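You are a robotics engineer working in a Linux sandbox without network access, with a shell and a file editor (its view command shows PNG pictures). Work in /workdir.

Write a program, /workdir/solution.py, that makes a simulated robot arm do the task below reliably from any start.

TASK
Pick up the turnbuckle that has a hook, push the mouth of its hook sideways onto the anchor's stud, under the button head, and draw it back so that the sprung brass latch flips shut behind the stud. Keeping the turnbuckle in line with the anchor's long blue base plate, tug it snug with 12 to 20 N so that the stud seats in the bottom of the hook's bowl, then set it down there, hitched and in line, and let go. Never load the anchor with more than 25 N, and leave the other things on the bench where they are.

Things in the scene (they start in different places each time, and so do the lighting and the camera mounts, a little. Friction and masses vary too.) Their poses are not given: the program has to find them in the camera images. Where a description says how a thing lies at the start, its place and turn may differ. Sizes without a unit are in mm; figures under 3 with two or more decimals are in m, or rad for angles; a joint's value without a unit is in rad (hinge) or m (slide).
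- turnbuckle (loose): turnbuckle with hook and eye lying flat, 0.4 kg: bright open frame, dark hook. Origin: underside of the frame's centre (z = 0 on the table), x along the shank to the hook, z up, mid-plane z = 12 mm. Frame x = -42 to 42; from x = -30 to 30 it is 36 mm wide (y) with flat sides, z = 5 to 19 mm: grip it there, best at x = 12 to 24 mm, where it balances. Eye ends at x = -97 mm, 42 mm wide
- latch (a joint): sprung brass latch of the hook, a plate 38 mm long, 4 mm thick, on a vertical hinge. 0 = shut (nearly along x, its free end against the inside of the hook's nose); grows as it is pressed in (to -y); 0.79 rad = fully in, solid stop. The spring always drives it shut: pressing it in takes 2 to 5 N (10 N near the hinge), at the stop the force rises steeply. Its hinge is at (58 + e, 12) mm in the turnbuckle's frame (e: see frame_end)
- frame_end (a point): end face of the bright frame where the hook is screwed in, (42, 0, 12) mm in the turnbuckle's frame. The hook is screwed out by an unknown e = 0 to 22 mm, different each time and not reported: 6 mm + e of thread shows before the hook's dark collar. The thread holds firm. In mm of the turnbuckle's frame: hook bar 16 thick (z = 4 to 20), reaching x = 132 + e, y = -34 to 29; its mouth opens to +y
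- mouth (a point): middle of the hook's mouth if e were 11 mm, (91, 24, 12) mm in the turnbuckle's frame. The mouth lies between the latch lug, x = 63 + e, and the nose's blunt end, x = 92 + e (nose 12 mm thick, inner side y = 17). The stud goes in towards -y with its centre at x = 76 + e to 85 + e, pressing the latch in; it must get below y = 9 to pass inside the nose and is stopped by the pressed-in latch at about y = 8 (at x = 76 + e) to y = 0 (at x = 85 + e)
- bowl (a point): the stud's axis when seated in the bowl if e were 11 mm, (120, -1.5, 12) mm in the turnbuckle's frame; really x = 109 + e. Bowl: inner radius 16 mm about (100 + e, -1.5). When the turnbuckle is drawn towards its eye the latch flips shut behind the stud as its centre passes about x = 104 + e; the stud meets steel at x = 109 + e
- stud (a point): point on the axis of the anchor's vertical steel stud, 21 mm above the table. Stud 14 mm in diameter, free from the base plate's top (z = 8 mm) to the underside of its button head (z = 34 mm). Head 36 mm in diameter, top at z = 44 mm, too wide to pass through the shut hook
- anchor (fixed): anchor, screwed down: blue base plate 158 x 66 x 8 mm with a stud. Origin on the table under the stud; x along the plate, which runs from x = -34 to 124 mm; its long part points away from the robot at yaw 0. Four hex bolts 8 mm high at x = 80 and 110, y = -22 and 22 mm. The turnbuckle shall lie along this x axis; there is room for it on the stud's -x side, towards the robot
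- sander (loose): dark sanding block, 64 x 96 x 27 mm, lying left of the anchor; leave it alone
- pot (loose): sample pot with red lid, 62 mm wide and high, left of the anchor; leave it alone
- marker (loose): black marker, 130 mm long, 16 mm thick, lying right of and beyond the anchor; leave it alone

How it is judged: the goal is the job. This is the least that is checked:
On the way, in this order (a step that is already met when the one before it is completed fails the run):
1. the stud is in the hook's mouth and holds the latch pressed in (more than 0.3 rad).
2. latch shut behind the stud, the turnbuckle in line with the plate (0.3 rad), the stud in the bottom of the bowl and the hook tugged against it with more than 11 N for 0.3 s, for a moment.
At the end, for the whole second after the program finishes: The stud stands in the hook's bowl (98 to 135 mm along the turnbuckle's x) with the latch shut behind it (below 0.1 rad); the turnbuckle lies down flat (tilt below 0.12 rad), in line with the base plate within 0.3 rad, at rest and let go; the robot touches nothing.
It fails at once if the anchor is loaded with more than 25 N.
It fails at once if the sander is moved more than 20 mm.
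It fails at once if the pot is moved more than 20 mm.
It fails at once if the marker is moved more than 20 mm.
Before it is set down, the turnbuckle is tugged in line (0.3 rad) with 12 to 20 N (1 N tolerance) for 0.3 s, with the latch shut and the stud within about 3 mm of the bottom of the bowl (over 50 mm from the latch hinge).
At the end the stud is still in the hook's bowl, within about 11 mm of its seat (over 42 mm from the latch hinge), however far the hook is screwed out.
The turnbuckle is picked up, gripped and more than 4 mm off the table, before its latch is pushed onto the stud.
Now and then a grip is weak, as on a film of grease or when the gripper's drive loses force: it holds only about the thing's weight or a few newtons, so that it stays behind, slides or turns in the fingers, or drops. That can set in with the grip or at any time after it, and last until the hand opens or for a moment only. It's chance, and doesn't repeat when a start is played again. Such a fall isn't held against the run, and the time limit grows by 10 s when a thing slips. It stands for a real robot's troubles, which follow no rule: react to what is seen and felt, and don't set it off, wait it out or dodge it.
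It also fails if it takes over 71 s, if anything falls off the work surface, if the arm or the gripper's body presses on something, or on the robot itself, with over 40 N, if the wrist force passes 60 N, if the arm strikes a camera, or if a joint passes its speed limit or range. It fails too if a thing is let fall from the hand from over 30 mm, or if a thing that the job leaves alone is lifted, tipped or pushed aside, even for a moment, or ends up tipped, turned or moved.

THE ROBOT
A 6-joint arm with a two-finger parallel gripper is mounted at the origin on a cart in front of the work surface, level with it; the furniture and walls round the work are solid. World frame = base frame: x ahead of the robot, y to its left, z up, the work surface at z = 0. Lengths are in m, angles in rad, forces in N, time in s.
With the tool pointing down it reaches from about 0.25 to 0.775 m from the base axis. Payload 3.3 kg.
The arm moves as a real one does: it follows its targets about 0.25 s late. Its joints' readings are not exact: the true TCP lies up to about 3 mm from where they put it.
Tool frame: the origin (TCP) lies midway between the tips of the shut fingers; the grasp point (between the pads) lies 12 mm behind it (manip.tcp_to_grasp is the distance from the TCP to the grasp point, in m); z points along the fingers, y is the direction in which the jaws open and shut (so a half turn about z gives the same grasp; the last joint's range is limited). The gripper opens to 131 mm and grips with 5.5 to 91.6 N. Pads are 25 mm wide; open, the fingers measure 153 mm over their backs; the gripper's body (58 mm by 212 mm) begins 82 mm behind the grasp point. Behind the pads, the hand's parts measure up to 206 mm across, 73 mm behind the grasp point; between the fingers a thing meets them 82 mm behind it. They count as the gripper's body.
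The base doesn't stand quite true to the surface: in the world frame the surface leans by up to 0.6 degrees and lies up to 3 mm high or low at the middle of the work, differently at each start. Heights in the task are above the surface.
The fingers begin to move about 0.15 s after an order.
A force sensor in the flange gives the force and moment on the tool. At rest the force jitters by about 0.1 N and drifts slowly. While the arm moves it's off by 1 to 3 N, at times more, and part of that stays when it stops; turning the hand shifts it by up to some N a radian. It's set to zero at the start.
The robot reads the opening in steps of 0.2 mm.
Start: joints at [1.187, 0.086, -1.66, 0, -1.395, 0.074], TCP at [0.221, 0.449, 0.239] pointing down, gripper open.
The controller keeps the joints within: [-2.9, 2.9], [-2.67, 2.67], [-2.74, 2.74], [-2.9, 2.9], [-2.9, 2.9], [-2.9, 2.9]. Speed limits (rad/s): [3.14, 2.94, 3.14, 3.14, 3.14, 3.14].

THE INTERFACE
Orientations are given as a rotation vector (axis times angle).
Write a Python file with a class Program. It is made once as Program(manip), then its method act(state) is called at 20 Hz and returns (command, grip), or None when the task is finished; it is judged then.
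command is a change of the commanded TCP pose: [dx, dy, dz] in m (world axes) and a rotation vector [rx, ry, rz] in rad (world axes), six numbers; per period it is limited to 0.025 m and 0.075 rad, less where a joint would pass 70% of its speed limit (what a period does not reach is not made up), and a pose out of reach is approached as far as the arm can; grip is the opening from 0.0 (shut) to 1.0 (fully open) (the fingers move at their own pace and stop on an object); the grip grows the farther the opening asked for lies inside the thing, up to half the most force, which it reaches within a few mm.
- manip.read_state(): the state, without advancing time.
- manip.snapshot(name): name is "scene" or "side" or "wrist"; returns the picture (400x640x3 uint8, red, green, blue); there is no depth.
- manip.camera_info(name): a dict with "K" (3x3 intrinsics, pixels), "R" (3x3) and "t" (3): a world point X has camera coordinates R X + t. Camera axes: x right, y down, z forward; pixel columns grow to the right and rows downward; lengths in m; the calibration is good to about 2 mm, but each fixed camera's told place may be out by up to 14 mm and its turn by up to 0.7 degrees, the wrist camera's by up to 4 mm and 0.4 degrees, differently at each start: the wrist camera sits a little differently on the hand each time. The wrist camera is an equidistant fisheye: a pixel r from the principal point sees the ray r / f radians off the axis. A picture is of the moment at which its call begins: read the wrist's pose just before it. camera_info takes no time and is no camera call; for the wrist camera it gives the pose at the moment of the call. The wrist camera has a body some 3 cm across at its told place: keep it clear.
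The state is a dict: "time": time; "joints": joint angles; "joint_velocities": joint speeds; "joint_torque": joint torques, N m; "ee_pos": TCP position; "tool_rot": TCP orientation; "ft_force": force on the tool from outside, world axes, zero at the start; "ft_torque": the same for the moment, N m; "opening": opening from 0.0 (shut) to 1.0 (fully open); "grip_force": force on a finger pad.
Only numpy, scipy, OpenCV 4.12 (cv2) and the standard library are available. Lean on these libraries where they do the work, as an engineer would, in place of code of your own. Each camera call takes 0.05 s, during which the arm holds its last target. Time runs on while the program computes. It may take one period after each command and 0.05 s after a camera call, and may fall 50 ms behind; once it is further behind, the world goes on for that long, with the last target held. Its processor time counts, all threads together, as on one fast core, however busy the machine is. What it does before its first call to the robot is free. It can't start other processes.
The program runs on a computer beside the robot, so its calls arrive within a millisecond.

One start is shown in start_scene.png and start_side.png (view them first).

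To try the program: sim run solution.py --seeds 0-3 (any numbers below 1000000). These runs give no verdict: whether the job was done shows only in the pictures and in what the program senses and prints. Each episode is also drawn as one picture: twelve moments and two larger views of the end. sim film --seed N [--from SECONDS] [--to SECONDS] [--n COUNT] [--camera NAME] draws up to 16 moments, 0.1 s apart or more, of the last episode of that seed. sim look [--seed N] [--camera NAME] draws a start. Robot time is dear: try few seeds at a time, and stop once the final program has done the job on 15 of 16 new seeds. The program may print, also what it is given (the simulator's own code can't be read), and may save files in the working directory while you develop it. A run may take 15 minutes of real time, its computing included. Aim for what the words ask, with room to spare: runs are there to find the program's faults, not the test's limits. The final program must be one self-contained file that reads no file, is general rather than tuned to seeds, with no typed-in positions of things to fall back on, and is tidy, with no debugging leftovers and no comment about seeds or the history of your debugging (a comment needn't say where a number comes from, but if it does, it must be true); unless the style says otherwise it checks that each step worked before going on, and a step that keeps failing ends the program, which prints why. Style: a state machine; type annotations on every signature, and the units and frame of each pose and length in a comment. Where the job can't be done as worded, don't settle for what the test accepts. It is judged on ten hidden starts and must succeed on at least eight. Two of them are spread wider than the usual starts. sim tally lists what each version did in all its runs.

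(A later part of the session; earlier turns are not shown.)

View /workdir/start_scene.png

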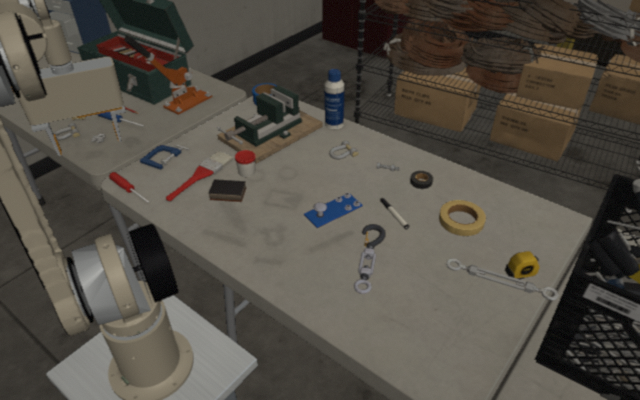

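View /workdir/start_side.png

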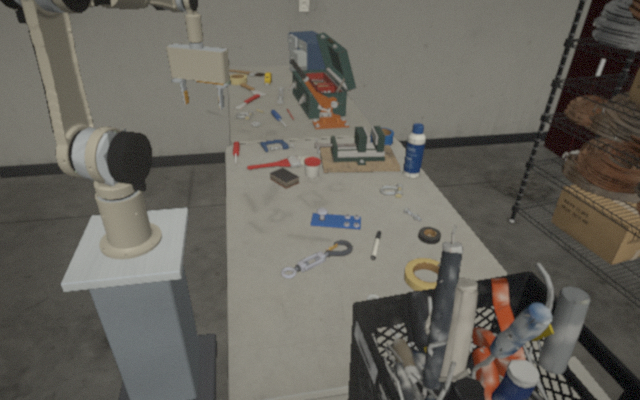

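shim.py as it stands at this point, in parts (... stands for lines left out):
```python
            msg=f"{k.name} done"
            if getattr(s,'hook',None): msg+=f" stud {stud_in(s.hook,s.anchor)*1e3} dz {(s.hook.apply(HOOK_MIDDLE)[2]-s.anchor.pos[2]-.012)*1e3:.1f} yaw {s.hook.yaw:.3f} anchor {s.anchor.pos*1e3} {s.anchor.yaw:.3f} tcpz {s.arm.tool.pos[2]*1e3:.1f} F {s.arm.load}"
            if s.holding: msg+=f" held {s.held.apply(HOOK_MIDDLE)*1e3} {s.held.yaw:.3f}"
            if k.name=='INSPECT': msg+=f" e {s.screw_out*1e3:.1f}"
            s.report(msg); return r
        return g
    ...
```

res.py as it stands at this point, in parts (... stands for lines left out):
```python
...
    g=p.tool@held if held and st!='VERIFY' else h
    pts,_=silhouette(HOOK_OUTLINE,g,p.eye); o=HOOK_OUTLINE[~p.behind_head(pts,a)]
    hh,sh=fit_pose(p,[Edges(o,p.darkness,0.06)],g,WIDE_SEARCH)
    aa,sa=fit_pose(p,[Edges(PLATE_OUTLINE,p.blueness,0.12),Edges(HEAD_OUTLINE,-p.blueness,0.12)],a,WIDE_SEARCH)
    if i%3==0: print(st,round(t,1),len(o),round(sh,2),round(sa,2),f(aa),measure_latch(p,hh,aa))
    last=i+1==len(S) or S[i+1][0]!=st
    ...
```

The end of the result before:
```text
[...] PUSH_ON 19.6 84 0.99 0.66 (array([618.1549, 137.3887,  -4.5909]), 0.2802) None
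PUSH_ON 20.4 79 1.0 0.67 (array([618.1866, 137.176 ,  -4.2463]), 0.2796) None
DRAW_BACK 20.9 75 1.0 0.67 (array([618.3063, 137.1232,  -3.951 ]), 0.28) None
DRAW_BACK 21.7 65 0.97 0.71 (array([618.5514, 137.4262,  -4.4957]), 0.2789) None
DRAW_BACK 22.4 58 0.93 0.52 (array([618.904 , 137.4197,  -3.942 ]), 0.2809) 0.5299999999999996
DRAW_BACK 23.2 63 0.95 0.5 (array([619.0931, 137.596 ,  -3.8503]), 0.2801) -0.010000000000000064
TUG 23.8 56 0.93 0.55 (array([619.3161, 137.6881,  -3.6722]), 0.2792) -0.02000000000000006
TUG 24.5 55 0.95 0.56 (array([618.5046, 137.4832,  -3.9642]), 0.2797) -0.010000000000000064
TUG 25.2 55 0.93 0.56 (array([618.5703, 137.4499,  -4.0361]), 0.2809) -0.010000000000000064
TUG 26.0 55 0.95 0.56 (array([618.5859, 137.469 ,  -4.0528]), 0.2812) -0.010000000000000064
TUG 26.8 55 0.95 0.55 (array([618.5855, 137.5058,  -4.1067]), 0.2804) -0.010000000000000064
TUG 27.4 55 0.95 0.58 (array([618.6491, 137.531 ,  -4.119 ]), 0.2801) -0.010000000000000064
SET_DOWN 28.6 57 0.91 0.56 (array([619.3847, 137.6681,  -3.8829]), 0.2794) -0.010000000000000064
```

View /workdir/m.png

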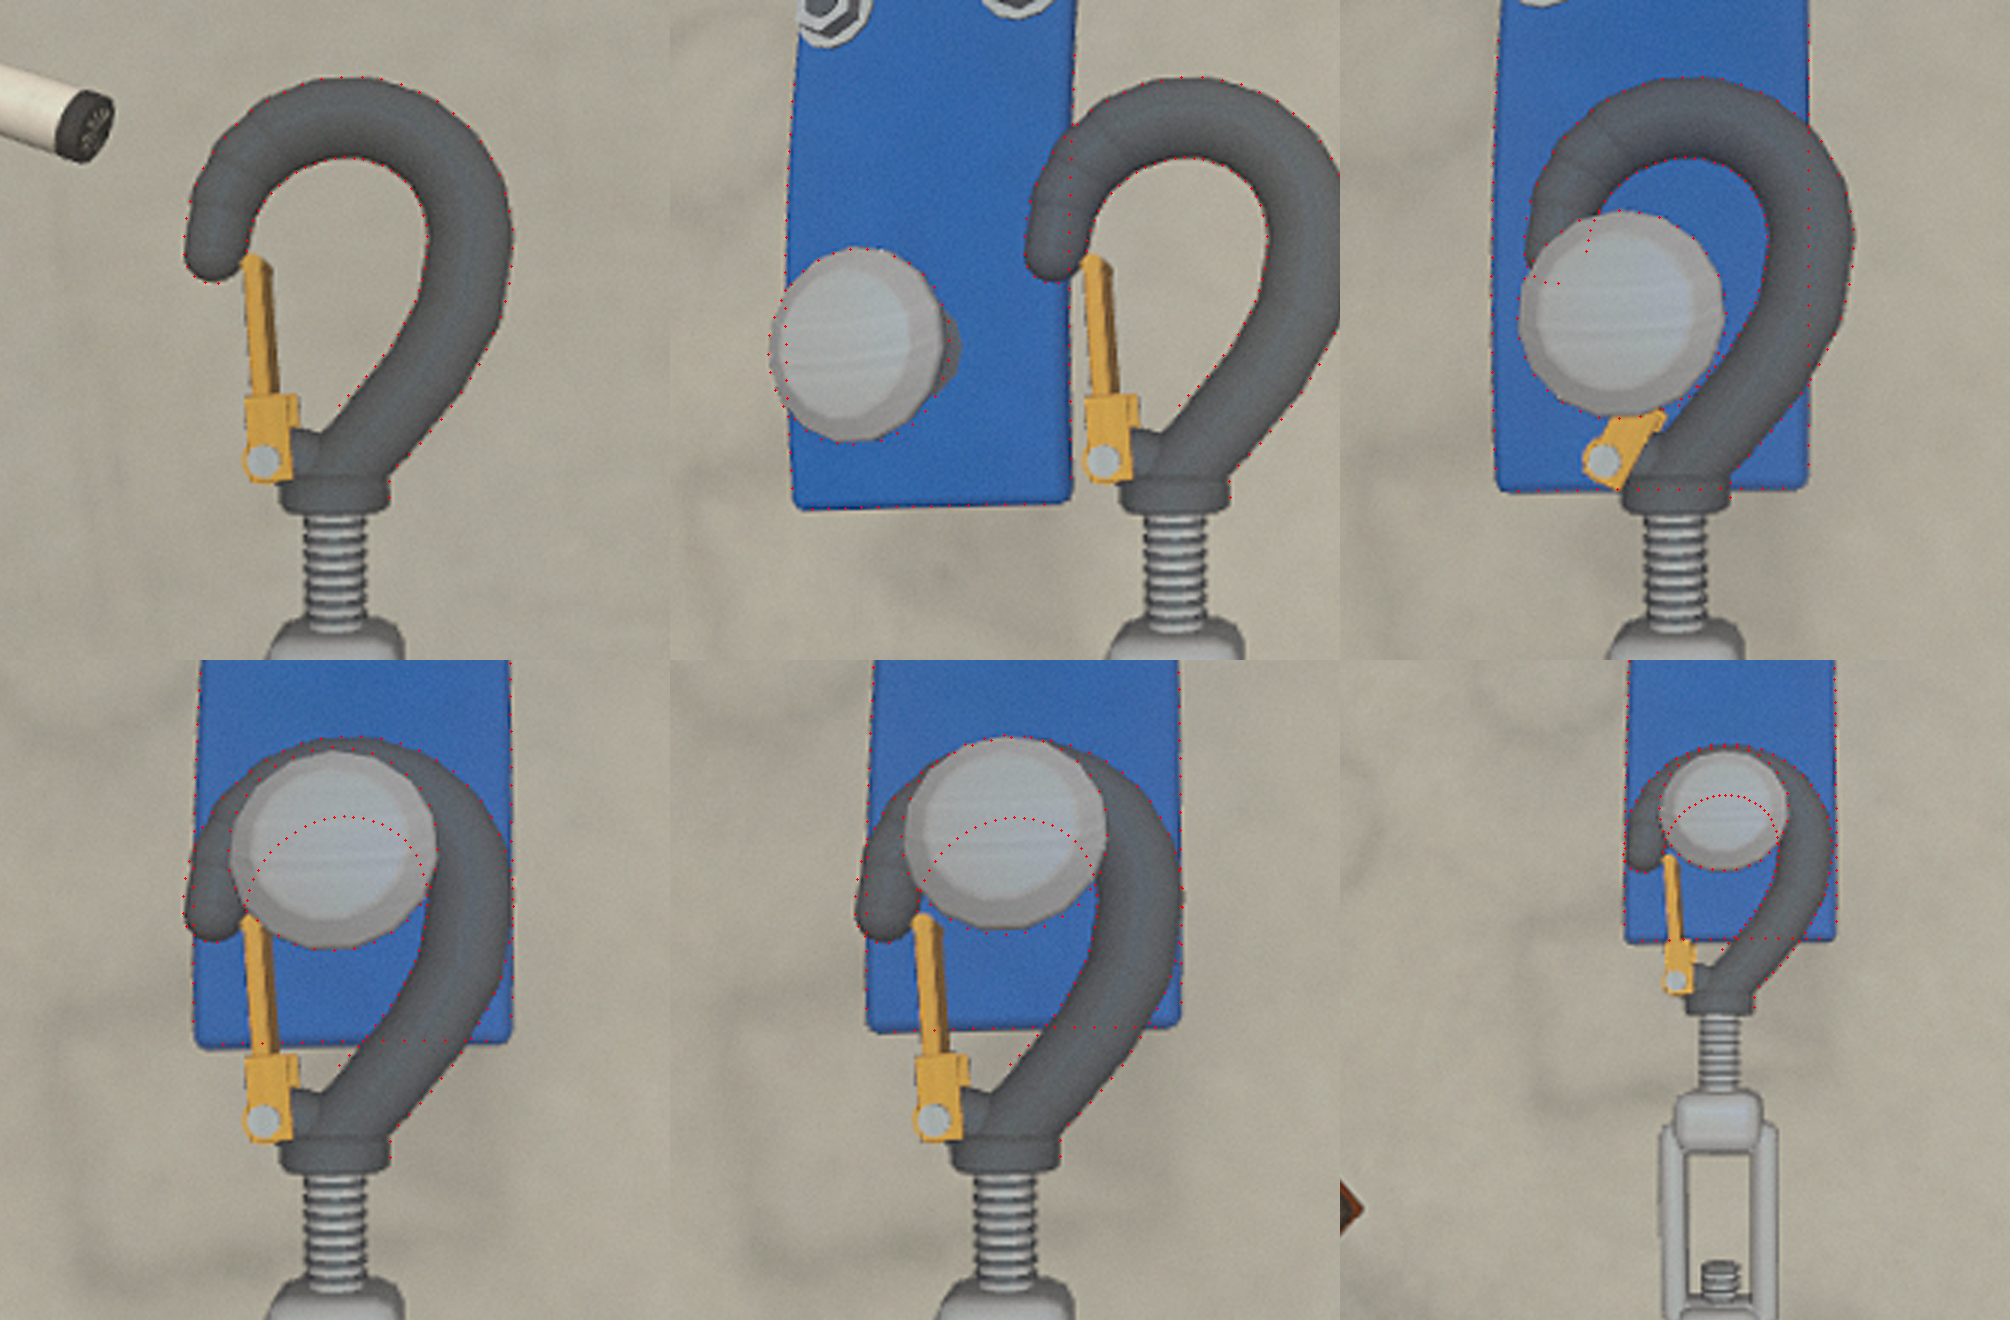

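```bash
cd /workdir; cat > solution.py <<'E'
"""Hitch the hook turnbuckle to the anchor's stud, tug it snug and set it down.

The wrist camera finds both parts by fitting their outlines to its pictures. The hook is
steered by its place relative to the stud in one and the same picture, so that errors of the
camera mount and of the joint readings cancel. The force sensor finds the table, guards the
moves and regulates the tug. When a step fails, as when the grip slips, the turnbuckle is put
down and taken afresh, and the job goes on from wherever the stud then stands.

Lengths are in m (written as multiples of MM), angles in rad, forces in N and times in s.
Frames:
  world   the robot's base: x ahead, y left, z up.
  tool    at the TCP: z along the fingers, y along the jaws; the camera is on its +x side.
  hook    the turnbuckle's frame moved along x by the screw-out e, so that the hook's shape
          does not depend on e: x towards the hook, mouth to +y, z = 0 at the underside.
  anchor  on the table under the stud: x along the base plate, z up.
"""

from __future__ import annotations

from collections import Counter
from collections.abc import Callable, Generator
from dataclasses import dataclass
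from enum import Enum, auto
from operator import itemgetter
from typing import Any

import cv2
import numpy as np
from scipy.interpolate import CubicSpline
from scipy.optimize import least_squares
from scipy.spatial.transform import Rotation

Array = np.ndarray
MM = 1e-3  # m
UP = np.array([0.0, 0.0, 1.0])

# The turnbuckle: m, hook frame.
MID_PLANE = 12 * MM  # height of the hook's middle
HOOK_BAR = MM * np.array([  # x, y and radius along the bar, from the collar to the nose
    [62.0, -6.8, 7.7], [72.0, -15.5, 7.8], [84.0, -22.4, 8.0], [100.0, -25.5, 8.0],
    [117.0, -18.5, 8.0], [124.0, -1.5, 8.0], [117.0, 15.1, 7.5], [107.0, 21.6, 6.7],
    [98.0, 22.8, 6.0]])
HOOK_MIDDLE = MM * np.array([90.0, 0.0, 12.0])
COLLAR_X = 51.5 * MM
COLLAR_RADIUS = 10.5 * MM
LATCH_HINGE = MM * np.array([58.0, 12.0, 12.0])
LATCH_LENGTH = 38 * MM
LATCH_SHUT_HEADING = 0.08  # rad from the x axis
NUT_X = -45.5 * MM  # middle of the dark lock nut at the eye's end, if e = 0
EYE_X = -97 * MM  # end of the eye, if e = 0
EYE_WIDTH = 42 * MM
FRAME_WIDTH = 36 * MM
MAX_SCREW_OUT = 22 * MM
BALANCE_X = MM * np.array([12.0, 2.0])  # where it balances at the least and the most e
REST_PITCH = 0.032  # rad, when the hook lies on the base plate and the frame on the table

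# The anchor: m, anchor frame.
PLATE_X = MM * np.array([-34.0, 124.0])  # from, to
PLATE_WIDTH = 66 * MM
PLATE_TOP = 8 * MM
HEAD_RADIUS = 18 * MM
HEAD_Z = 37 * MM  # middle of the head's rim
HEAD_RIM = 5 * MM  # height of the rim

# The stud's way into the hook: x, y in m, hook frame.
APPROACH = MM * np.array([81.0, 58.0])  # the stud's head is well clear of the hook
ENTRY = MM * np.array([81.0, 46.0])  # it is just clear
PUSH_PATH = MM * np.array([[81.0, 14.0], [84.0, 8.0]])  # between the nose and the latch's stop
DRAW_PATH = MM * np.array([[90.0, 3.0], [98.0, -1.0], [106.0, -1.5]])  # past the latch's tip
SEAT = MM * np.array([109.0, -1.5])
SLACK_SEAT = MM * np.array([107.5, -1.5])  # where it stands while the hook is set down

# Perception.
HAND_ROW = 272  # the hand's body fills the wrist picture below this pixel row
BENCH_PATCH = np.s_[:220:4, 120:520:4]  # pixels that mostly show bare bench
MAP_CELL = 2.5 * MM  # of the top view in which the parts are searched for
MAP_X = np.arange(0.20, 0.90, MAP_CELL)  # m, world frame
MAP_Y = np.arange(-0.50, 0.45, MAP_CELL)  # m, world frame
WIDE_SEARCH = (10, 6, 3, 2)  # pixels searched to each side of an outline, pass by pass
NEAR_SEARCH = (4, 2)

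# The robot.
PERIOD = 0.05  # s
MAX_STEP = 24 * MM  # per period
MAX_TURN = 0.07  # rad per period
MAX_OPENING = 131 * MM
MAX_STICTION = 6 * MM  # most by which the target must lead to free the joints in a contact

# Places of the TCP.
SURVEY_SPOTS = np.array([[0.50, -0.02, 0.29], [0.58, 0.04, 0.29], [0.39, -0.08, 0.29]])  # m, world
INSPECT_SPOT = MM * np.array([-30.0, 0.0, 110.0])  # hook frame: the whole turnbuckle is in view
CLEAR_HEIGHT = 60 * MM  # above the table, clear of turnbuckle and stud
TOUCH_START = 10 * MM  # above the table as seen, where feeling for it begins
TIP_CLEARANCE = 3 * MM  # above the table as felt, while the fingers close

# Heights of the turnbuckle's underside above the table.
RIDE_HEIGHT = 9 * MM  # the hook is midway between the base plate and the stud's head
CARRY_HEIGHT = 22 * MM  # clears the marker and the bolts
OVER_HEAD_HEIGHT = 54 * MM  # clears the stud's head
MIN_HEAD_GAP = 8 * MM  # kept sideways from the stud's head at the carrying height

# Speeds: m/s.
TRAVEL_SPEED = 0.28
HOVER_SPEED = 0.13
CARRY_SPEED = 0.12
LIFT_SPEED = 0.05
ALIGN_SPEED = 0.025
SLIDE_SPEED = 0.014
TOUCH_SPEED = 0.006
LANDING_SPEED = 0.004
TURN_SPEED = 0.7  # rad/s

# Forces: N.
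TOUCH_FORCE = 2.5
MAX_CARRY_LOAD = 16.0
MAX_SLIDE_LOAD = 12.0
MAX_TUG_LOAD = 21.0
TUG_FORCE = 16.0
TUG_BAND = 2.0  # to either side of TUG_FORCE
TUG_TIME = 0.6  # s within the band
TUG_TIMEOUT = 7.0  # s
TUG_GAIN = 0.4 * MM  # m/s for each N of force error

# The grip.
GRASP_OPENING = 60 * MM
GAP_TOLERANCE = 4 * MM  # of the opening about FRAME_WIDTH
MIN_GRIP_FORCE = 15.0  # N
MAX_SLIP = 4 * MM  # of the hook's middle, tool frame
MAX_SLIP_TURN = 0.06  # rad
MAX_SETBACKS = 4  # of any one state


# ---------------------------------------------------------------------------- geometry

@dataclass(frozen=True)
class Pose:
    """A frame's origin (m) and orientation in its parent frame."""

    pos: Array
    rot: Rotation

    @staticmethod
    def level(x: float, y: float, z: float, yaw: float) -> Pose:
        """An upright frame at x, y, z (m), turned by yaw (rad)."""
        return Pose(np.array([x, y, z]), Rotation.from_rotvec(yaw * UP))

    @property
    def ahead(self) -> Array:
        """The frame's x axis in the parent frame."""
        return self.rot.as_matrix()[:, 0]

    @property
    def yaw(self) -> float:
        """Heading (rad) of the frame's x axis in the parent frame."""
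        x, y, _ = self.ahead
        return float(np.arctan2(y, x))

    def __matmul__(self, child: Pose) -> Pose:
        return Pose(self.apply(child.pos), self.rot * child.rot)

    def inv(self) -> Pose:
        return Pose(-self.rot.inv().apply(self.pos), self.rot.inv())

    def apply(self, points: Array) -> Array:
        """Points (m) of this frame in the parent frame."""
        return points @ self.rot.as_matrix().T + self.pos

    def shifted(self, offset: Array) -> Pose:
        """The same pose moved by an offset (m, parent frame)."""
        return Pose(self.pos + offset, self.rot)

    def at_height(self, z: float) -> Pose:
        """The same pose at another z (m, parent frame)."""
        return Pose(np.r_[self.pos[:2], z], self.rot)

    def towards(self, other: Pose, share: float) -> Pose:
        """The pose that lies a share (0 to 1) of the way to another."""
        turn = (other.rot * self.rot.inv()).as_rotvec()
        return Pose(self.pos + share * (other.pos - self.pos),
                    Rotation.from_rotvec(share * turn) * self.rot)


def unit(vectors: Array) -> Array:
    return vectors / np.linalg.norm(vectors, axis=-1, keepdims=True)


def grid(xs: Array, ys: Array, z: float) -> Array:
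    """Points (m) at height z, indexed by y, then x."""
    x, y = np.meshgrid(xs, ys)
    return np.stack([x, y, np.full_like(x, z)], axis=-1)


def bar_samples(count: int) -> tuple[Array, Array]:
    """Rows of x, y, radius (m, hook frame) along the hook's bar, and its unit tangents."""
    arc = np.r_[0.0, np.cumsum(np.linalg.norm(np.diff(HOOK_BAR[:, :2], axis=0), axis=1))]
    spline = CubicSpline(arc, HOOK_BAR)
    along = np.linspace(0.0, arc[-1], count)
    return spline(along), unit(spline(along, 1)[:, :2])


def latch_points(angle: float) -> Array:
    """Points (m, hook frame) along the latch's blade when it is pressed in by an angle (rad)."""
    heading = LATCH_SHUT_HEADING - angle
    along = np.linspace(12 * MM, LATCH_LENGTH, 14)[:, None]
    return LATCH_HINGE + along * np.array([np.cos(heading), np.sin(heading), 0.0])


# An outline has one row per edge point of a part, in m and in the part's frame:
# x, y, z of the centre of the edge's rounding, x, y of the outward normal, the rounding's
# radius, and half the height of the upright wall at that point.

def hook_outline() -> Array:
    """Both sides of the bar, the nose's round end and the collar's free side."""
    rows = [[x, y, MID_PLANE, -side * ty, side * tx, radius, 0.0]
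            for (x, y, radius), (tx, ty) in zip(*bar_samples(44)) for side in (-1, 1)]
    x, y, radius = HOOK_BAR[-1]
    rows += [[x, y, MID_PLANE, np.cos(a), np.sin(a), radius, 0.0] for a in (2.0, 2.4, 2.8, 3.2)]
    rows += [[COLLAR_X + offset, 0.0, MID_PLANE, 0.0, -1.0, COLLAR_RADIUS, 0.0]
             for offset in (-1.5 * MM, 1.5 * MM)]
    return np.array(rows)


def plate_outline() -> Array:
    """The four sides of the base plate, leaving out the stretch beside the bolts."""
    rounding = 1.5 * MM
    z, wall = PLATE_TOP / 2, PLATE_TOP / 2 - rounding
    rows = [[x, side * (PLATE_WIDTH / 2 - rounding), z, 0.0, side, rounding, wall]
            for x in np.linspace(-29, 65, 24) * MM for side in (-1, 1)]
    rows += [[x - side * rounding, y, z, side, 0.0, rounding, wall]
             for y in np.linspace(-28, 28, 14) * MM for x, side in zip(PLATE_X, (-1, 1))]
    return np.array(rows)


def head_outline() -> Array:
    """The rim of the stud's button head."""
    return np.array([[HEAD_RADIUS * np.cos(a), HEAD_RADIUS * np.sin(a), HEAD_Z,
                      np.cos(a), np.sin(a), 0.0, HEAD_RIM / 2]
                     for a in np.linspace(0, 2 * np.pi, 32, endpoint=False)])


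HOOK_OUTLINE = hook_outline()
PLATE_OUTLINE = plate_outline()
HEAD_OUTLINE = head_outline()


# ---------------------------------------------------------------------------- perception

class Picture:
    """A wrist camera picture, with the camera's and the tool's poses at its moment."""

    def __init__(self, image: Array, camera: dict[str, Array], tool: Pose) -> None:
        self.tool = tool  # world frame
        self.intrinsics = np.asarray(camera["K"])
        self.rotation, self.translation = np.asarray(camera["R"]), np.asarray(camera["t"])
        self.eye = -self.rotation.T @ self.translation  # m, world frame
        smooth = cv2.GaussianBlur(image[:HAND_ROW].astype(np.float32), (0, 0), 0.7)
        # Each colour is scaled so that the bare bench reads 1, whatever the lighting.
        self.red, green, blue = (colour / max(float(np.median(colour[BENCH_PATCH])), 1.0)
                                 for colour in cv2.split(smooth))
        self.value = cv2.max(cv2.max(self.red, green), blue)  # low on the hook alone
        self.blueness = (blue - self.red) / (self.value + 0.1)  # plate > 0, brass < 0

    def project(self, points: Array) -> Array:
        """Pixels (column, row) of points (m, world frame) in the equidistant fisheye."""
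        local = points @ self.rotation.T + self.translation
        off_axis = np.hypot(local[..., :1], local[..., 1:2]) + 1e-12
        angles = local[..., :2] * np.arctan2(off_axis, local[..., 2:]) / off_axis
        return angles * np.diag(self.intrinsics)[:2] + self.intrinsics[:2, 2]

    @staticmethod
    def read(channel: Array, pixels: Array) -> Array:
        """A channel at a 2-D grid of pixels; NaN where they are out of view."""
        return cv2.remap(channel, pixels.astype(np.float32), None, cv2.INTER_LINEAR,
                         borderMode=cv2.BORDER_CONSTANT, borderValue=np.nan)

    def sample(self, channel: Array, points: Array) -> Array:
        """A channel at a 2-D grid of points (m, world frame)."""
        return self.read(channel, self.project(points))

    def behind_head(self, points: Array, anchor: Pose) -> Array:
        """Which points (m, world frame) the stud's head hides, or nearly hides."""
        head = anchor.apply(HEAD_Z * UP)
        rays = points - self.eye
        crossing = self.eye + rays * (head[2] - self.eye[2]) / rays[..., 2:]
        return np.linalg.norm(crossing - head, axis=-1) < HEAD_RADIUS + 3 * MM


@dataclass(frozen=True)
class Edges:
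    """An outline, and a channel that falls by more than `step` per pixel on leaving it."""

    outline: Array
    channel: Array
    step: float


def silhouette(outline: Array, pose: Pose, eye: Array) -> tuple[Array, Array]:
    """Where an outline at a pose shows from an eye: points (m) and normals, all world frame."""
    centres = pose.apply(outline[:, :3])
    tangents = pose.rot.apply(np.c_[-outline[:, 4], outline[:, 3], np.zeros(len(outline))])
    normals = unit(np.cross(centres - eye, tangents))
    points = centres + outline[:, 5:6] * normals
    points[:, 2] += outline[:, 6] * np.sign(normals[:, 2])
    return points, normals


def match_edges(picture: Picture, edges: Edges, pose: Pose, reach: int) -> tuple[Array, ...]:
    """Search `reach` pixels to each side of an outline at a pose (world frame).

    Returns, for the outline's points that are in view: the points (m, part's frame), the
    pixel normals, the pixels of the steepest falls, and whether these are steep enough.
    """
    points, normals = silhouette(edges.outline, pose, picture.eye)
    pixels = picture.project(points)
    across = unit(picture.project(points + MM * normals) - pixels)
    offsets = np.arange(-reach - 1, reach + 1.25, 0.5)
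    profiles = picture.read(edges.channel, pixels[:, None] + offsets[:, None] * across[:, None])
    seen = np.isfinite(profiles).all(axis=1)
    falls = np.nan_to_num(profiles[:, :-2] - profiles[:, 2:])
    rows, best = np.arange(len(falls)), falls[:, 1:-1].argmax(axis=1) + 1
    before, peak, after = (falls[rows, best + i] for i in (-1, 0, 1))
    fraction = 0.5 * (after - before) / np.maximum(2 * peak - before - after, 1e-6)
    found = pixels + (offsets[best + 1] + 0.5 * np.clip(fraction, -1, 1))[:, None] * across
    return pose.inv().apply(points)[seen], across[seen], found[seen], peak[seen] > edges.step


def fit_pose(picture: Picture, parts: list[Edges], guess: Pose,
             reaches: tuple[int, ...]) -> tuple[Pose, float]:
    """Fit x, y, z and yaw of a part (world frame); also the share of its outline that fits."""
    def moved(change: Array) -> Pose:  # x, y, z in mm and yaw in 0.01 rad
        return Pose(guess.pos + MM * change[:3],
                    Rotation.from_rotvec(0.01 * change[3] * UP) * guess.rot)

    def misfit(change: Array) -> Array:  # pixels; the last four hold weakly to the guess
        gaps = picture.project(moved(change).apply(points[hit])) - found[hit]
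        return np.r_[np.sum(gaps * across[hit], axis=1), 0.02 * change]

    change, share = np.zeros(4), 0.0
    for reach in reaches:
        matches = [match_edges(picture, edges, moved(change), reach) for edges in parts]
        points, across, found, hit = (np.concatenate(column) for column in zip(*matches))
        if hit.sum() < 25:
            return guess, 0.0
        fit = least_squares(misfit, change, loss="cauchy", f_scale=0.15 * reach + 0.2,
                            ftol=1e-3, max_nfev=12)
        change, share = fit.x, float(np.sum(np.abs(fit.fun[:-4]) < 1.0) / len(hit))
    return moved(change), share


def fit_hook(picture: Picture, guess: Pose, anchor: Pose, reaches: tuple[int, ...]) -> Pose | None:
    """The hook frame near a guess, or None if it isn't there. All poses in the world frame."""
    points, _ = silhouette(HOOK_OUTLINE, guess, picture.eye)
    outline = HOOK_OUTLINE[~picture.behind_head(points, anchor)]
    hook, share = fit_pose(picture, [Edges(outline, -picture.value, 0.06)], guess, reaches)
    return hook if share > 0.65 else None


def fit_anchor(picture: Picture, guess: Pose) -> Pose | None:
    """The anchor frame near a guess, or None if it isn't there. Poses in the world frame."""
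    parts = [Edges(PLATE_OUTLINE, picture.blueness, 0.12), Edges(HEAD_OUTLINE, picture.red, 0.12)]
    anchor, share = fit_pose(picture, parts, guess, WIDE_SEARCH)
    return anchor if share > 0.4 else None


def search_anchor(picture: Picture) -> Pose | None:
    """Search the bench for a blue patch of the base plate's size: its pose in the world frame."""
    points = grid(MAP_X, MAP_Y, PLATE_TOP / 2)
    blue = picture.sample(picture.blueness, points) > 0.35
    contours, _ = cv2.findContours(blue.astype(np.uint8), cv2.RETR_EXTERNAL, cv2.CHAIN_APPROX_NONE)
    for contour in sorted(contours, key=cv2.contourArea, reverse=True):
        corners = cv2.boxPoints(cv2.minAreaRect(contour)) * MAP_CELL + points[0, 0, :2]
        short, long = sorted(np.diff(corners[:3], axis=0), key=np.linalg.norm)
        if (abs(np.linalg.norm(short) - PLATE_WIDTH) > 12 * MM
                or abs(np.linalg.norm(long) - np.ptp(PLATE_X)) > 15 * MM):
            continue
        middle = corners.mean(axis=0)
        axis = unit(long) * np.sign(long @ middle)  # the long part points away from the robot
        guess = Pose.level(*(middle - PLATE_X.mean() * axis), 0.0, np.arctan2(axis[1], axis[0]))
        anchor = fit_anchor(picture, guess)
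        if anchor is not None:
            return anchor
    return None


def hook_template(yaw: float) -> Array:
    """Top view of the hook at a yaw (rad), centred on its middle: a dark and a brass layer."""
    fine = 4  # drawn at this multiple of the map's resolution
    size = 53 * fine
    layers = np.zeros((2, size, size), np.float32)
    turn = Rotation.from_rotvec(yaw * UP).as_matrix()[:2, :2]

    def stroke(layer: int, start: Array, end: Array, width: float) -> None:  # m, hook frame
        ends = (np.array([start, end]) - HOOK_MIDDLE[:2]) @ turn.T * fine / MAP_CELL + size / 2
        cv2.line(layers[layer], *ends.astype(int).tolist(), 1.0, round(width * fine / MAP_CELL))

    bar = np.vstack([[COLLAR_X, 0.0, HOOK_BAR[0, 2]], bar_samples(20)[0]])
    for start, end in zip(bar, bar[1:]):
        stroke(0, start[:2], end[:2], 2 * start[2])
    stroke(1, LATCH_HINGE[:2], latch_points(0.0)[-1, :2], 6 * MM)
    return cv2.resize(cv2.merge(list(layers)), None, fx=1 / fine, fy=1 / fine,
                      interpolation=cv2.INTER_AREA)


def search_hook(picture: Picture, anchor: Pose) -> Pose | None:
    """Search the bench for the dark hook with its brass latch. Poses in the world frame."""
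    points = grid(MAP_X, MAP_Y, MID_PLANE)
    pixels = picture.project(points)
    dark = np.clip(2.5 * (0.9 - picture.read(picture.value, pixels)), 0, 1)
    brass = np.clip(-3 * (picture.read(picture.blueness, pixels) + 0.2), 0, 1)
    top_view = np.nan_to_num(cv2.merge([dark, brass]))
    candidates = []
    for yaw in np.linspace(-np.pi, np.pi, 36, endpoint=False):
        template = hook_template(yaw)
        _, score, _, (column, row) = cv2.minMaxLoc(
            cv2.matchTemplate(top_view, template, cv2.TM_CCOEFF_NORMED))
        half = len(template) // 2
        middle = Pose.level(*points[row + half, column + half], yaw)
        candidates.append((score, Pose(middle.apply(-HOOK_MIDDLE), middle.rot)))
    for _, guess in sorted(candidates, key=itemgetter(0), reverse=True)[:6]:
        hook = fit_hook(picture, guess, anchor, WIDE_SEARCH)
        if hook is not None and measure_latch(picture, hook, anchor) is not None:
            return hook
        if hook is not None and is_in_hook(stud_in(hook, anchor)):  # the head may hide the latch
            return hook
    return None


def measure_screw_out(picture: Picture, hook: Pose) -> float | None:
    """The screw-out e (m), from how far behind the hook (world frame) the dark lock nut lies."""
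    screw_outs = np.arange(-4 * MM, MAX_SCREW_OUT + 4 * MM, 0.5 * MM)
    flanks = MM * np.array([-8.0, -7.0, 7.0, 8.0])  # y of the nut's sides, clear of the thread

    def brightness(offset: float) -> Array:  # of the flanks, an offset (m) from the nut's middle
        points = hook.apply(grid(NUT_X + offset - screw_outs, flanks, 18 * MM))
        return picture.sample(picture.value, points).mean(axis=0)

    contrast = (np.mean([brightness(offset * MM) for offset in (-6, -5, 5, 6)], axis=0)
                - np.mean([brightness(offset * MM) for offset in (-2, -1, 0, 1, 2)], axis=0))
    contrast = np.nan_to_num(contrast)
    if contrast.max() < 0.15:
        return None
    return float(np.clip(screw_outs[contrast.argmax()], 0.0, MAX_SCREW_OUT))


def measure_latch(picture: Picture, hook: Pose, anchor: Pose) -> float | None:
    """How far the latch is pressed in (rad), or None if it is hidden. Poses: world frame."""
    angles = np.arange(-0.15, 0.85, 0.02)
    points = hook.apply(np.array([latch_points(angle) for angle in angles]))
    brass = picture.sample(picture.blueness, points) < -0.25
    votes = np.sum(brass & ~picture.behind_head(points, anchor), axis=1)
    return float(angles[votes >= 0.8 * votes.max()].mean()) if votes.max() >= 3 else None


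# ---------------------------------------------------------------------------- planning

FINGERS_DOWN = Rotation.from_rotvec([np.pi, 0.0, 0.0])  # the tool frame in a level frame


def hook_at(anchor: Pose, stud: Array, height: float) -> Pose:
    """The hook (world frame) in line, at a height (m), with the stud at x, y (m, hook frame)."""
    return anchor @ Pose.level(-stud[0], -stud[1], height, 0.0)


def stud_in(hook: Pose, anchor: Pose) -> Array:
    """The stud's x, y (m) in the hook frame. Both poses in the world frame."""
    return hook.inv().apply(anchor.apply((RIDE_HEIGHT + MID_PLANE) * UP))[:2]


def hook_distance(one: Pose, other: Pose) -> float:
    """How far apart (m) the hook's middle is in two poses of the same parent frame."""
    return float(np.linalg.norm(one.apply(HOOK_MIDDLE) - other.apply(HOOK_MIDDLE)))


def is_in_hook(stud: Array) -> bool:
    """Whether the stud (m, hook frame) is in the hook's mouth or further in."""
    ring = np.vstack([HOOK_BAR[:, :2], MM * np.array([[94.0, 34.0], [62.0, 34.0]])])
    return cv2.pointPolygonTest(ring.astype(np.float32), stud.tolist(), False) > 0


def tipped_up(hook: Pose) -> Pose:
    """A level hook pose (world frame) pitched about its bowl, as it lies on the base plate."""
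    turn = Rotation.from_rotvec([0.0, -REST_PITCH, 0.0])
    pivot = np.r_[SEAT, MID_PLANE]
    return hook @ Pose(pivot - turn.apply(pivot), turn)


def resting(hook: Pose, anchor: Pose) -> Pose:
    """A level hook pose as it lies: tipped up if it is on the base plate. World frame."""
    x, y, _ = (anchor.inv() @ hook).apply(HOOK_BAR * [1, 1, 0]).T
    on_plate = np.any((x > PLATE_X[0]) & (x < PLATE_X[1]) & (np.abs(y) < PLATE_WIDTH / 2))
    return tipped_up(hook) if on_plate else hook


def head_gap(hook: Pose, anchor: Pose) -> tuple[float, Array]:
    """The sideways gap (m) from turnbuckle to stud head, and the direction (world) to widen it."""
    body = [[x, 0.0, EYE_WIDTH / 2] for x in np.linspace(EYE_X, COLLAR_X, 16)]
    latch = latch_points(0.0) * [1, 1, 0] + 3 * MM * UP
    discs = np.vstack([bar_samples(20)[0], body, latch])  # x, y, radius in m, hook frame
    spokes = discs[:, :2] - stud_in(hook, anchor)
    gaps = np.linalg.norm(spokes, axis=1) - discs[:, 2] - HEAD_RADIUS
    return float(gaps.min()), hook.rot.apply(np.r_[unit(spokes[gaps.argmin()]), 0.0])


# ---------------------------------------------------------------------------- the arm

Motion = Generator[Pose, None, None]  # yields the TCP's target (world frame) for each period


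class Arm:
    """Moves and sensing. All poses, directions and forces are in the world frame."""

    def __init__(self, manip: Any) -> None:
        self.manip = manip
        self.state: dict[str, Any] = manip.read_state()
        self.target = self.tool  # the commanded TCP pose
        self.opening = MAX_OPENING  # m, as ordered
        self.tare = np.zeros(3)  # N

    @property
    def tool(self) -> Pose:
        """The measured TCP pose."""
        return Pose(np.array(self.state["ee_pos"]), Rotation.from_rotvec(self.state["tool_rot"]))

    @property
    def load(self) -> Array:
        """Force (N) on the tool, less the tare."""
        return np.asarray(self.state["ft_force"]) - self.tare

    @property
    def gap(self) -> float:
        """Distance (m) between the pads."""
        return float(self.state["opening"]) * MAX_OPENING

    def command(self, wanted: Pose) -> tuple[Array, float]:
        """The command that takes the target to a pose, as far as one period allows."""
        shift = wanted.pos - self.target.pos
        turn = (wanted.rot * self.target.rot.inv()).as_rotvec()
        share = 1 / max(1.0, np.linalg.norm(shift) / MAX_STEP, np.linalg.norm(turn) / MAX_TURN)
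        self.target = self.target.towards(wanted, share)
        return share * np.r_[shift, turn], self.opening / MAX_OPENING

    def look(self) -> Picture:
        self.state = self.manip.read_state()
        camera = self.manip.camera_info("wrist")
        return Picture(self.manip.snapshot("wrist"), camera, self.tool)

    def wait(self, duration: float) -> Motion:
        for _ in range(round(duration / PERIOD)):
            yield self.target

    def settle(self) -> Motion:
        """Wait until the arm stands still at its target; a joint that reverses sticks a while."""
        for _ in range(round(1.0 / PERIOD)):
            before = self.tool.pos
            yield self.target
            if (np.linalg.norm(self.tool.pos - before) < 0.2 * MM
                    and np.linalg.norm(self.tool.pos - self.target.pos) < 1.2 * MM):
                return

    def zero_force(self) -> Motion:
        readings = []
        for _ in range(4):
            yield self.target
            readings.append(self.state["ft_force"])
        self.tare = np.mean(readings, axis=0)

    def move(self, goal: Pose, speed: float, eased: bool = True) -> Motion:
        """Lead the target straight to a pose at a mean speed (m/s), easing in and out or not."""
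        start = self.target
        duration = max(np.linalg.norm(goal.pos - start.pos) / speed,
                       (goal.rot * start.rot.inv()).magnitude() / TURN_SPEED,
                       0.3 if eased else PERIOD)
        for share in np.linspace(0, 1, int(np.ceil(duration / PERIOD)) + 1)[1:]:
            yield start.towards(goal, share * share * (3 - 2 * share) if eased else share)

    def go(self, goal: Pose, speed: float) -> Motion:
        """Move to a pose at a mean speed (m/s) and settle there."""
        yield from self.move(goal, speed)
        yield from self.settle()

    def travel(self, goal: Pose, speed: float) -> Motion:
        """Go through free air, and make up for what the controller has cut from the commands."""
        yield from self.go(goal, speed)
        if np.linalg.norm(self.tool.pos - goal.pos) > 2 * MM:
            self.target = self.tool
            yield from self.go(goal, speed)

    def sink(self, depth: float, speed: float) -> Generator[Pose, None, bool]:
        """Sink at a speed (m/s) until something bears, by a depth (m) at most; whether it did."""
        for _ in range(round(depth / (speed * PERIOD))):
            if self.load[2] > TOUCH_FORCE:
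                yield self.target.at_height(self.tool.pos[2])
                return True
            yield self.target.shifted(-speed * PERIOD * UP)
        return False

    def back_off(self, direction: Array, clearance: float) -> Motion:
        """Leave a contact that pushes along a direction, and stop a clearance (m) away from it."""
        goal = Pose(self.tool.pos + clearance * direction, self.target.rot)
        for lead in np.linspace(0.0, MAX_STICTION, 12):
            if self.load @ direction < TOUCH_FORCE:
                break
            yield goal.shifted(lead * direction)
        yield goal
        yield from self.settle()

    def set_fingers(self, opening: float) -> Motion:
        """Order an opening (m) and wait until the fingers have stopped."""
        self.opening = opening
        yield from self.wait(0.3)
        for _ in range(15):
            before = self.gap
            yield from self.wait(0.1)
            if abs(self.gap - before) < 0.3 * MM:
                return


# ---------------------------------------------------------------------------- the job

class State(Enum):
    FIND_ANCHOR = auto()
    FIND_HOOK = auto()
    INSPECT = auto()
    GRASP = auto()
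    LIFT = auto()
    CARRY = auto()
    ALIGN = auto()
    PUSH_ON = auto()
    DRAW_BACK = auto()
    TUG = auto()
    SET_DOWN = auto()
    VERIFY = auto()
    RECOVER = auto()
    DONE = auto()


# Where a failed state leads; from any other it is RECOVER.
FALLBACKS = {State.FIND_ANCHOR: State.FIND_ANCHOR, State.FIND_HOOK: State.FIND_HOOK,
             State.INSPECT: State.FIND_HOOK, State.VERIFY: State.INSPECT}

Step = Generator[Pose, None, State]  # a motion that ends by naming the next state


class Setback(Exception):
    """A step did not work; the message says why."""


class Program:
    """The state machine: each state checks its own result, or raises a Setback."""

    anchor: Pose  # world frame, as last seen
    hook: Pose  # world frame, as last seen
    held: Pose  # the hook in the tool frame, as last seen
    gripped: Pose  # the hook in the tool frame when the fingers closed
    screw_out: float  # m
    grasp_level: float  # m, world z of the TCP when the fingers closed

    def __init__(self, manip: Any) -> None:
        self.arm = Arm(manip)
        self.holding = False
        self.tugged = False
        self.jaw_offset = 0.0  # m, hook frame: y at which the camera puts a centred TCP
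        self.steps: dict[State, Callable[[], Step]] = {
            State.FIND_ANCHOR: self.find_anchor, State.FIND_HOOK: self.find_hook,
            State.INSPECT: self.inspect, State.GRASP: self.grasp, State.LIFT: self.lift,
            State.CARRY: self.carry, State.ALIGN: self.align, State.PUSH_ON: self.push_on,
            State.DRAW_BACK: self.draw_back, State.TUG: self.tug, State.SET_DOWN: self.set_down,
            State.VERIFY: self.verify, State.RECOVER: self.recover}
        self.targets = self.run()

    def act(self, state: dict[str, Any]) -> tuple[Array, float] | None:
        self.arm.state = state
        target = next(self.targets, None)
        return None if target is None else self.arm.command(target)

    def run(self) -> Motion:
        state = State.FIND_ANCHOR
        setbacks: Counter[State] = Counter()
        while state is not State.DONE:
            try:
                state = yield from self.steps[state]()
            except Setback as setback:
                self.report(f"{state.name} failed: {setback}")
                setbacks[state] += 1
                yield self.arm.tool  # stop where the arm is now
                if setbacks[state] == MAX_SETBACKS:
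                    yield from self.put_down()
                    yield from self.release()
                    self.report(f"giving up, {state.name} keeps failing: {setback}")
                    return
                state = FALLBACKS.get(state, State.RECOVER)

    def report(self, message: str) -> None:
        print(f"{self.arm.state['time']:5.1f} s  {message}")

    # ---- checks

    def feel_grip(self) -> None:
        """A Setback unless the pads press firmly on the frame's flat sides."""
        if abs(self.arm.gap - FRAME_WIDTH) > GAP_TOLERANCE:
            raise Setback(f"the pads are {self.arm.gap / MM:.0f} mm apart, not on the frame")
        if self.arm.state["grip_force"] < MIN_GRIP_FORCE:
            raise Setback(f"the grip presses with only {self.arm.state['grip_force']:.0f} N")

    def see_grip(self, picture: Picture) -> None:
        """Update the held hook's pose from a picture; a Setback if it has slipped."""
        hook = fit_hook(picture, picture.tool @ self.held, self.anchor, NEAR_SEARCH)
        if hook is None:
            raise Setback("the hook is no longer where it was held")
        self.hook, self.held = hook, picture.tool.inv() @ hook
        slip = hook_distance(self.held, self.gripped)
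        if slip > MAX_SLIP or (self.held.rot * self.gripped.rot.inv()).magnitude() > MAX_SLIP_TURN:
            raise Setback(f"the hook has slipped {slip / MM:.0f} mm in the fingers")

    def see_hook_and_anchor(self) -> Picture:
        """Update the held hook's pose and the anchor's from one picture."""
        picture = self.arm.look()
        anchor = fit_anchor(picture, self.anchor)
        if anchor is None:
            raise Setback("the anchor is not where it was seen")
        self.anchor = anchor
        self.see_grip(picture)
        return picture

    def check_hitch(self, picture: Picture, max_play: float) -> None:
        """A Setback unless latched, in line, and with the stud within a play (m) of its seat."""
        play = np.linalg.norm(stud_in(self.hook, self.anchor) - SEAT)
        latch = measure_latch(picture, self.hook, self.anchor)
        if play > max_play:
            raise Setback(f"the stud is {play / MM:.0f} mm from its seat")
        if latch is None or latch > 0.1:
            raise Setback("the latch is not seen shut")
        if abs((self.anchor.inv() @ self.hook).yaw) > 0.15:
            raise Setback("the turnbuckle is out of line with the base plate")

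    # ---- motions

    def tool_for(self, hook: Pose) -> Pose:
        """The TCP pose that puts the held hook at a pose. Both in the world frame."""
        return hook @ self.held.inv()

    def watched(self, motion: Motion, max_load: float) -> Motion:
        """Run a motion with the turnbuckle in hand, watching the force (N) and the grip."""
        for count, target in enumerate(motion, 1):
            load = np.linalg.norm(self.arm.load)
            if load > max_load:
                raise Setback(f"met an unexpected force of {load:.0f} N")
            self.feel_grip()
            yield target
            if count % 4 == 0:
                self.see_grip(self.arm.look())

    def slide(self, path: list[Array]) -> Motion:
        """Move the hook so that the stud passes along a path (m, hook frame)."""
        def motion() -> Motion:
            for stud in path:
                goal = self.tool_for(hook_at(self.anchor, stud, RIDE_HEIGHT))
                yield from self.arm.move(goal, SLIDE_SPEED, eased=False)
            yield from self.arm.settle()

        yield from self.watched(motion(), MAX_SLIDE_LOAD)

    def survey(self, search: Callable[[Picture], Pose | None],
               name: str) -> Generator[Pose, None, Pose]:
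        """Look down on the bench from high above until a search gives a pose (world frame)."""
        for spot in SURVEY_SPOTS:
            yield from self.arm.travel(Pose(spot, FINGERS_DOWN), TRAVEL_SPEED)
            pose = search(self.arm.look())
            if pose is not None:
                return pose
        raise Setback(f"cannot see the {name}")

    def look_over(self) -> Generator[Pose, None, Picture]:
        """Hover squarely over the lying turnbuckle; update its pose, and the anchor's if near."""
        for _ in range(3):
            expected = Pose.level(*self.hook.pos, self.hook.yaw)
            yield from self.arm.travel(expected @ Pose(INSPECT_SPOT, FINGERS_DOWN), HOVER_SPEED)
            picture = self.arm.look()
            if np.linalg.norm(expected.apply(HOOK_MIDDLE) - self.anchor.pos) < 0.12:
                self.anchor = fit_anchor(picture, self.anchor) or self.anchor
            hook = (fit_hook(picture, expected, self.anchor, WIDE_SEARCH)
                    or search_hook(picture, self.anchor))
            hook = hook and fit_hook(picture, resting(hook, self.anchor), self.anchor, NEAR_SEARCH)
            if hook is None:
                break
            self.hook = hook
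            if np.linalg.norm(hook.pos - expected.pos) < 15 * MM:
                return picture
        raise Setback("the hook is not where it was last seen")

    def put_down(self) -> Motion:
        """Lower whatever is still in the fingers until it is borne."""
        arm = self.arm
        yield from arm.settle()
        if self.holding and arm.gap > FRAME_WIDTH / 3:
            slow_zone = PLATE_TOP + 4 * MM  # above the grasp level, where it may meet the plate
            if not (yield from arm.sink(arm.target.pos[2] - self.grasp_level - slow_zone,
                                        SLIDE_SPEED)):
                yield from arm.sink(slow_zone + TIP_CLEARANCE, TOUCH_SPEED)

    def release(self) -> Motion:
        """Open the fingers and raise them clear."""
        arm = self.arm
        if self.holding:
            self.hook = (arm.tool @ self.held).at_height(self.grasp_level - TIP_CLEARANCE)
            self.holding = False
        yield from arm.set_fingers(GRASP_OPENING)
        yield from arm.move(arm.target.shifted(CLEAR_HEIGHT * UP), HOVER_SPEED)

    # ---- states

    def find_anchor(self) -> Step:
        self.anchor = yield from self.survey(search_anchor, "anchor")
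        return State.FIND_HOOK

    def find_hook(self) -> Step:
        def search(picture: Picture) -> Pose | None:
            return search_hook(picture, self.anchor)

        self.hook = yield from self.survey(search, "hook")
        return State.INSPECT

    def inspect(self) -> Step:
        """Measure the turnbuckle from close by."""
        self.arm.opening = GRASP_OPENING
        picture = yield from self.look_over()
        screw_out = measure_screw_out(picture, self.hook)
        if screw_out is None:
            raise Setback("cannot see the turnbuckle's lock nut")
        self.screw_out = screw_out
        return State.GRASP

    def grasp(self) -> Step:
        """Straddle the frame where it balances, feel for the table, and close just above it."""
        arm = self.arm
        self.tugged = False
        balance = np.interp(self.screw_out, [0.0, MAX_SCREW_OUT], BALANCE_X)
        spot = self.hook @ Pose(np.array([balance, self.jaw_offset, 0.0]), FINGERS_DOWN)  # world
        yield from arm.move(spot.shifted(CLEAR_HEIGHT * UP), HOVER_SPEED)
        yield from arm.go(spot.shifted(TOUCH_START * UP), 0.6 * HOVER_SPEED)
        yield from arm.zero_force()
        if not (yield from arm.sink(2.2 * TOUCH_START, TOUCH_SPEED)):
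            raise Setback("the fingers did not find the table")
        yield from arm.back_off(UP, TIP_CLEARANCE)
        self.grasp_level = arm.tool.pos[2]
        yield from arm.set_fingers(0.0)
        self.feel_grip()
        picture = arm.look()
        hook = fit_hook(picture, self.hook, self.anchor, WIDE_SEARCH)
        if hook is None:
            raise Setback("cannot see the hook in the hand")
        self.hook = hook
        self.held = self.gripped = picture.tool.inv() @ hook
        self.jaw_offset = self.held.inv().pos[1]
        self.holding = True
        return State.LIFT

    def lift(self) -> Step:
        """Raise the turnbuckle; close to the stud, no higher than fits under its head."""
        arm = self.arm
        if head_gap(self.hook, self.anchor)[0] < MIN_HEAD_GAP:
            self.see_hook_and_anchor()
            raised = Pose.level(*self.hook.pos[:2], self.anchor.pos[2] + RIDE_HEIGHT, self.hook.yaw)
            yield from self.watched(arm.go(self.tool_for(raised), SLIDE_SPEED), MAX_SLIDE_LOAD)
            yield from arm.zero_force()
            self.see_hook_and_anchor()
            stud = stud_in(self.hook, self.anchor)
            if is_in_hook(stud):
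                past_nose = stud[0] > DRAW_PATH[0, 0] and stud[1] < PUSH_PATH[0, 1]
                return State.DRAW_BACK if past_nose or stud[1] < 5 * MM else State.PUSH_ON
            gap, away = head_gap(self.hook, self.anchor)
            clear = arm.target.shifted((1.5 * MIN_HEAD_GAP - gap) * away)
            yield from self.watched(arm.go(clear, SLIDE_SPEED), MAX_SLIDE_LOAD)
        aloft = arm.target.at_height(self.grasp_level + CARRY_HEIGHT)
        yield from self.watched(arm.go(aloft, LIFT_SPEED), MAX_SLIDE_LOAD)
        yield from arm.zero_force()
        self.see_grip(arm.look())
        return State.CARRY

    def carry(self) -> Step:
        """Bring the hook's mouth beside the stud: low, unless the stud is in the way."""
        start = self.arm.target
        goal = self.tool_for(hook_at(self.anchor, APPROACH, 0.0)).at_height(start.pos[2])
        route = [goal]
        if any(head_gap(start.towards(goal, share) @ self.held, self.anchor)[0] < MIN_HEAD_GAP
               for share in np.linspace(0.05, 1, 20)):
            over = self.grasp_level + OVER_HEAD_HEIGHT
            route = [start.at_height(over), goal.at_height(over), goal]
        for pose in route:
            yield from self.watched(self.arm.go(pose, CARRY_SPEED), MAX_CARRY_LOAD)
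        return State.ALIGN

    def align(self) -> Step:
        """Servo the hook into line, its mouth facing the free part of the stud."""
        for _ in range(5):
            yield from self.arm.zero_force()
            self.see_hook_and_anchor()
            goal = hook_at(self.anchor, ENTRY, RIDE_HEIGHT)
            if hook_distance(self.hook, goal) < 1.8 * MM:
                return State.PUSH_ON
            yield from self.watched(self.arm.go(self.tool_for(goal), ALIGN_SPEED), MAX_SLIDE_LOAD)
        raise Setback("the hook does not come to rest beside the stud")

    def push_on(self) -> Step:
        """Push the mouth sideways onto the stud until the latch is well pressed in."""
        y = stud_in(self.hook, self.anchor)[1]
        lead_in = [np.array([ENTRY[0], y]), PUSH_PATH[0]] if y > PUSH_PATH[0, 1] else []
        yield from self.slide([*lead_in, PUSH_PATH[-1]])
        self.see_hook_and_anchor()
        miss = np.linalg.norm(stud_in(self.hook, self.anchor) - PUSH_PATH[-1])
        if miss > 4 * MM:
            raise Setback(f"the stud is {miss / MM:.0f} mm from its place in the mouth")
        return State.DRAW_BACK

    def draw_back(self) -> Step:
        """Draw the hook back until the latch has flipped shut behind the stud."""
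        x = stud_in(self.hook, self.anchor)[0]
        yield from self.slide([*(stud for stud in DRAW_PATH[:-1] if stud[0] > x), DRAW_PATH[-1]])
        self.check_hitch(self.see_hook_and_anchor(), 6 * MM)
        return State.TUG

    def tug(self) -> Step:
        """Pull along the base plate until the force has stayed in its band long enough."""
        arm = self.arm
        along = self.anchor.ahead

        def pull() -> Motion:
            in_band = 0.0  # s
            for _ in range(round(TUG_TIMEOUT / PERIOD)):
                error = (arm.load - TUG_FORCE * along) * [1, 1, 0]
                in_band = in_band + PERIOD if abs(error @ along) < TUG_BAND else 0.0
                if in_band > TUG_TIME:
                    return
                yield arm.target.shifted(TUG_GAIN * PERIOD * error)
            raise Setback("the pull does not settle in its band")

        yield from arm.zero_force()
        yield from self.watched(pull(), MAX_TUG_LOAD)
        force = arm.load @ along
        self.check_hitch(self.see_hook_and_anchor(), 2.5 * MM)
        self.tugged = True
        self.report(f"tugged snug with {force:.1f} N")
        return State.SET_DOWN

    def set_down(self) -> Step:
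        """Ease off, tip the turnbuckle as it will lie, lower it until it is borne, and let go."""
        arm = self.arm
        yield from arm.back_off(self.anchor.ahead, SEAT[0] - SLACK_SEAT[0])
        lying = tipped_up(hook_at(self.anchor, SLACK_SEAT, RIDE_HEIGHT))
        yield from self.watched(arm.go(self.tool_for(lying), SLIDE_SPEED), MAX_SLIDE_LOAD)
        if not (yield from arm.sink(RIDE_HEIGHT + 3 * MM, LANDING_SPEED)):
            raise Setback("the turnbuckle did not land")
        yield from self.release()
        return State.VERIFY

    def verify(self) -> Step:
        """Look at the result from above."""
        picture = yield from self.look_over()
        self.check_hitch(picture, 6 * MM)
        self.report("the turnbuckle lies hitched and in line")
        return State.DONE

    def recover(self) -> Step:
        """Put the turnbuckle down and let go, to see afresh how it lies."""
        yield from self.put_down()
        yield from self.release()
        return State.VERIFY if self.tugged else State.INSPECT
E
sed -i 's/p.darkness/-p.value/g; s/Edges(HEAD_OUTLINE,-p.blueness/Edges(HEAD_OUTLINE,p.red/' res.py; sed -i "s/'SURVEY',/'SURVEY','FIND_ANCHOR','FIND_HOOK'/" res.py; python3 res.py | cut -c1-110 | awk 'NR%2==0'
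python3 - <<'E'
s=open('/workdir/shim.py').read()
s=s.replace("""            if k.name=='INSPECT'""","""            Fs=[np.linalg.norm(l[1]['ft_force']-l[3]) for l in s.log if l[1]['time']>=s.t0]; msg+=f" maxF {max(Fs or [0]):.1f}"
            if k.name=='INSPECT'""")
open('/workdir/shim.py','w').write(s)
E
cat solution.py shim.py > dev.py; sim run dev.py --seeds 2-5
```

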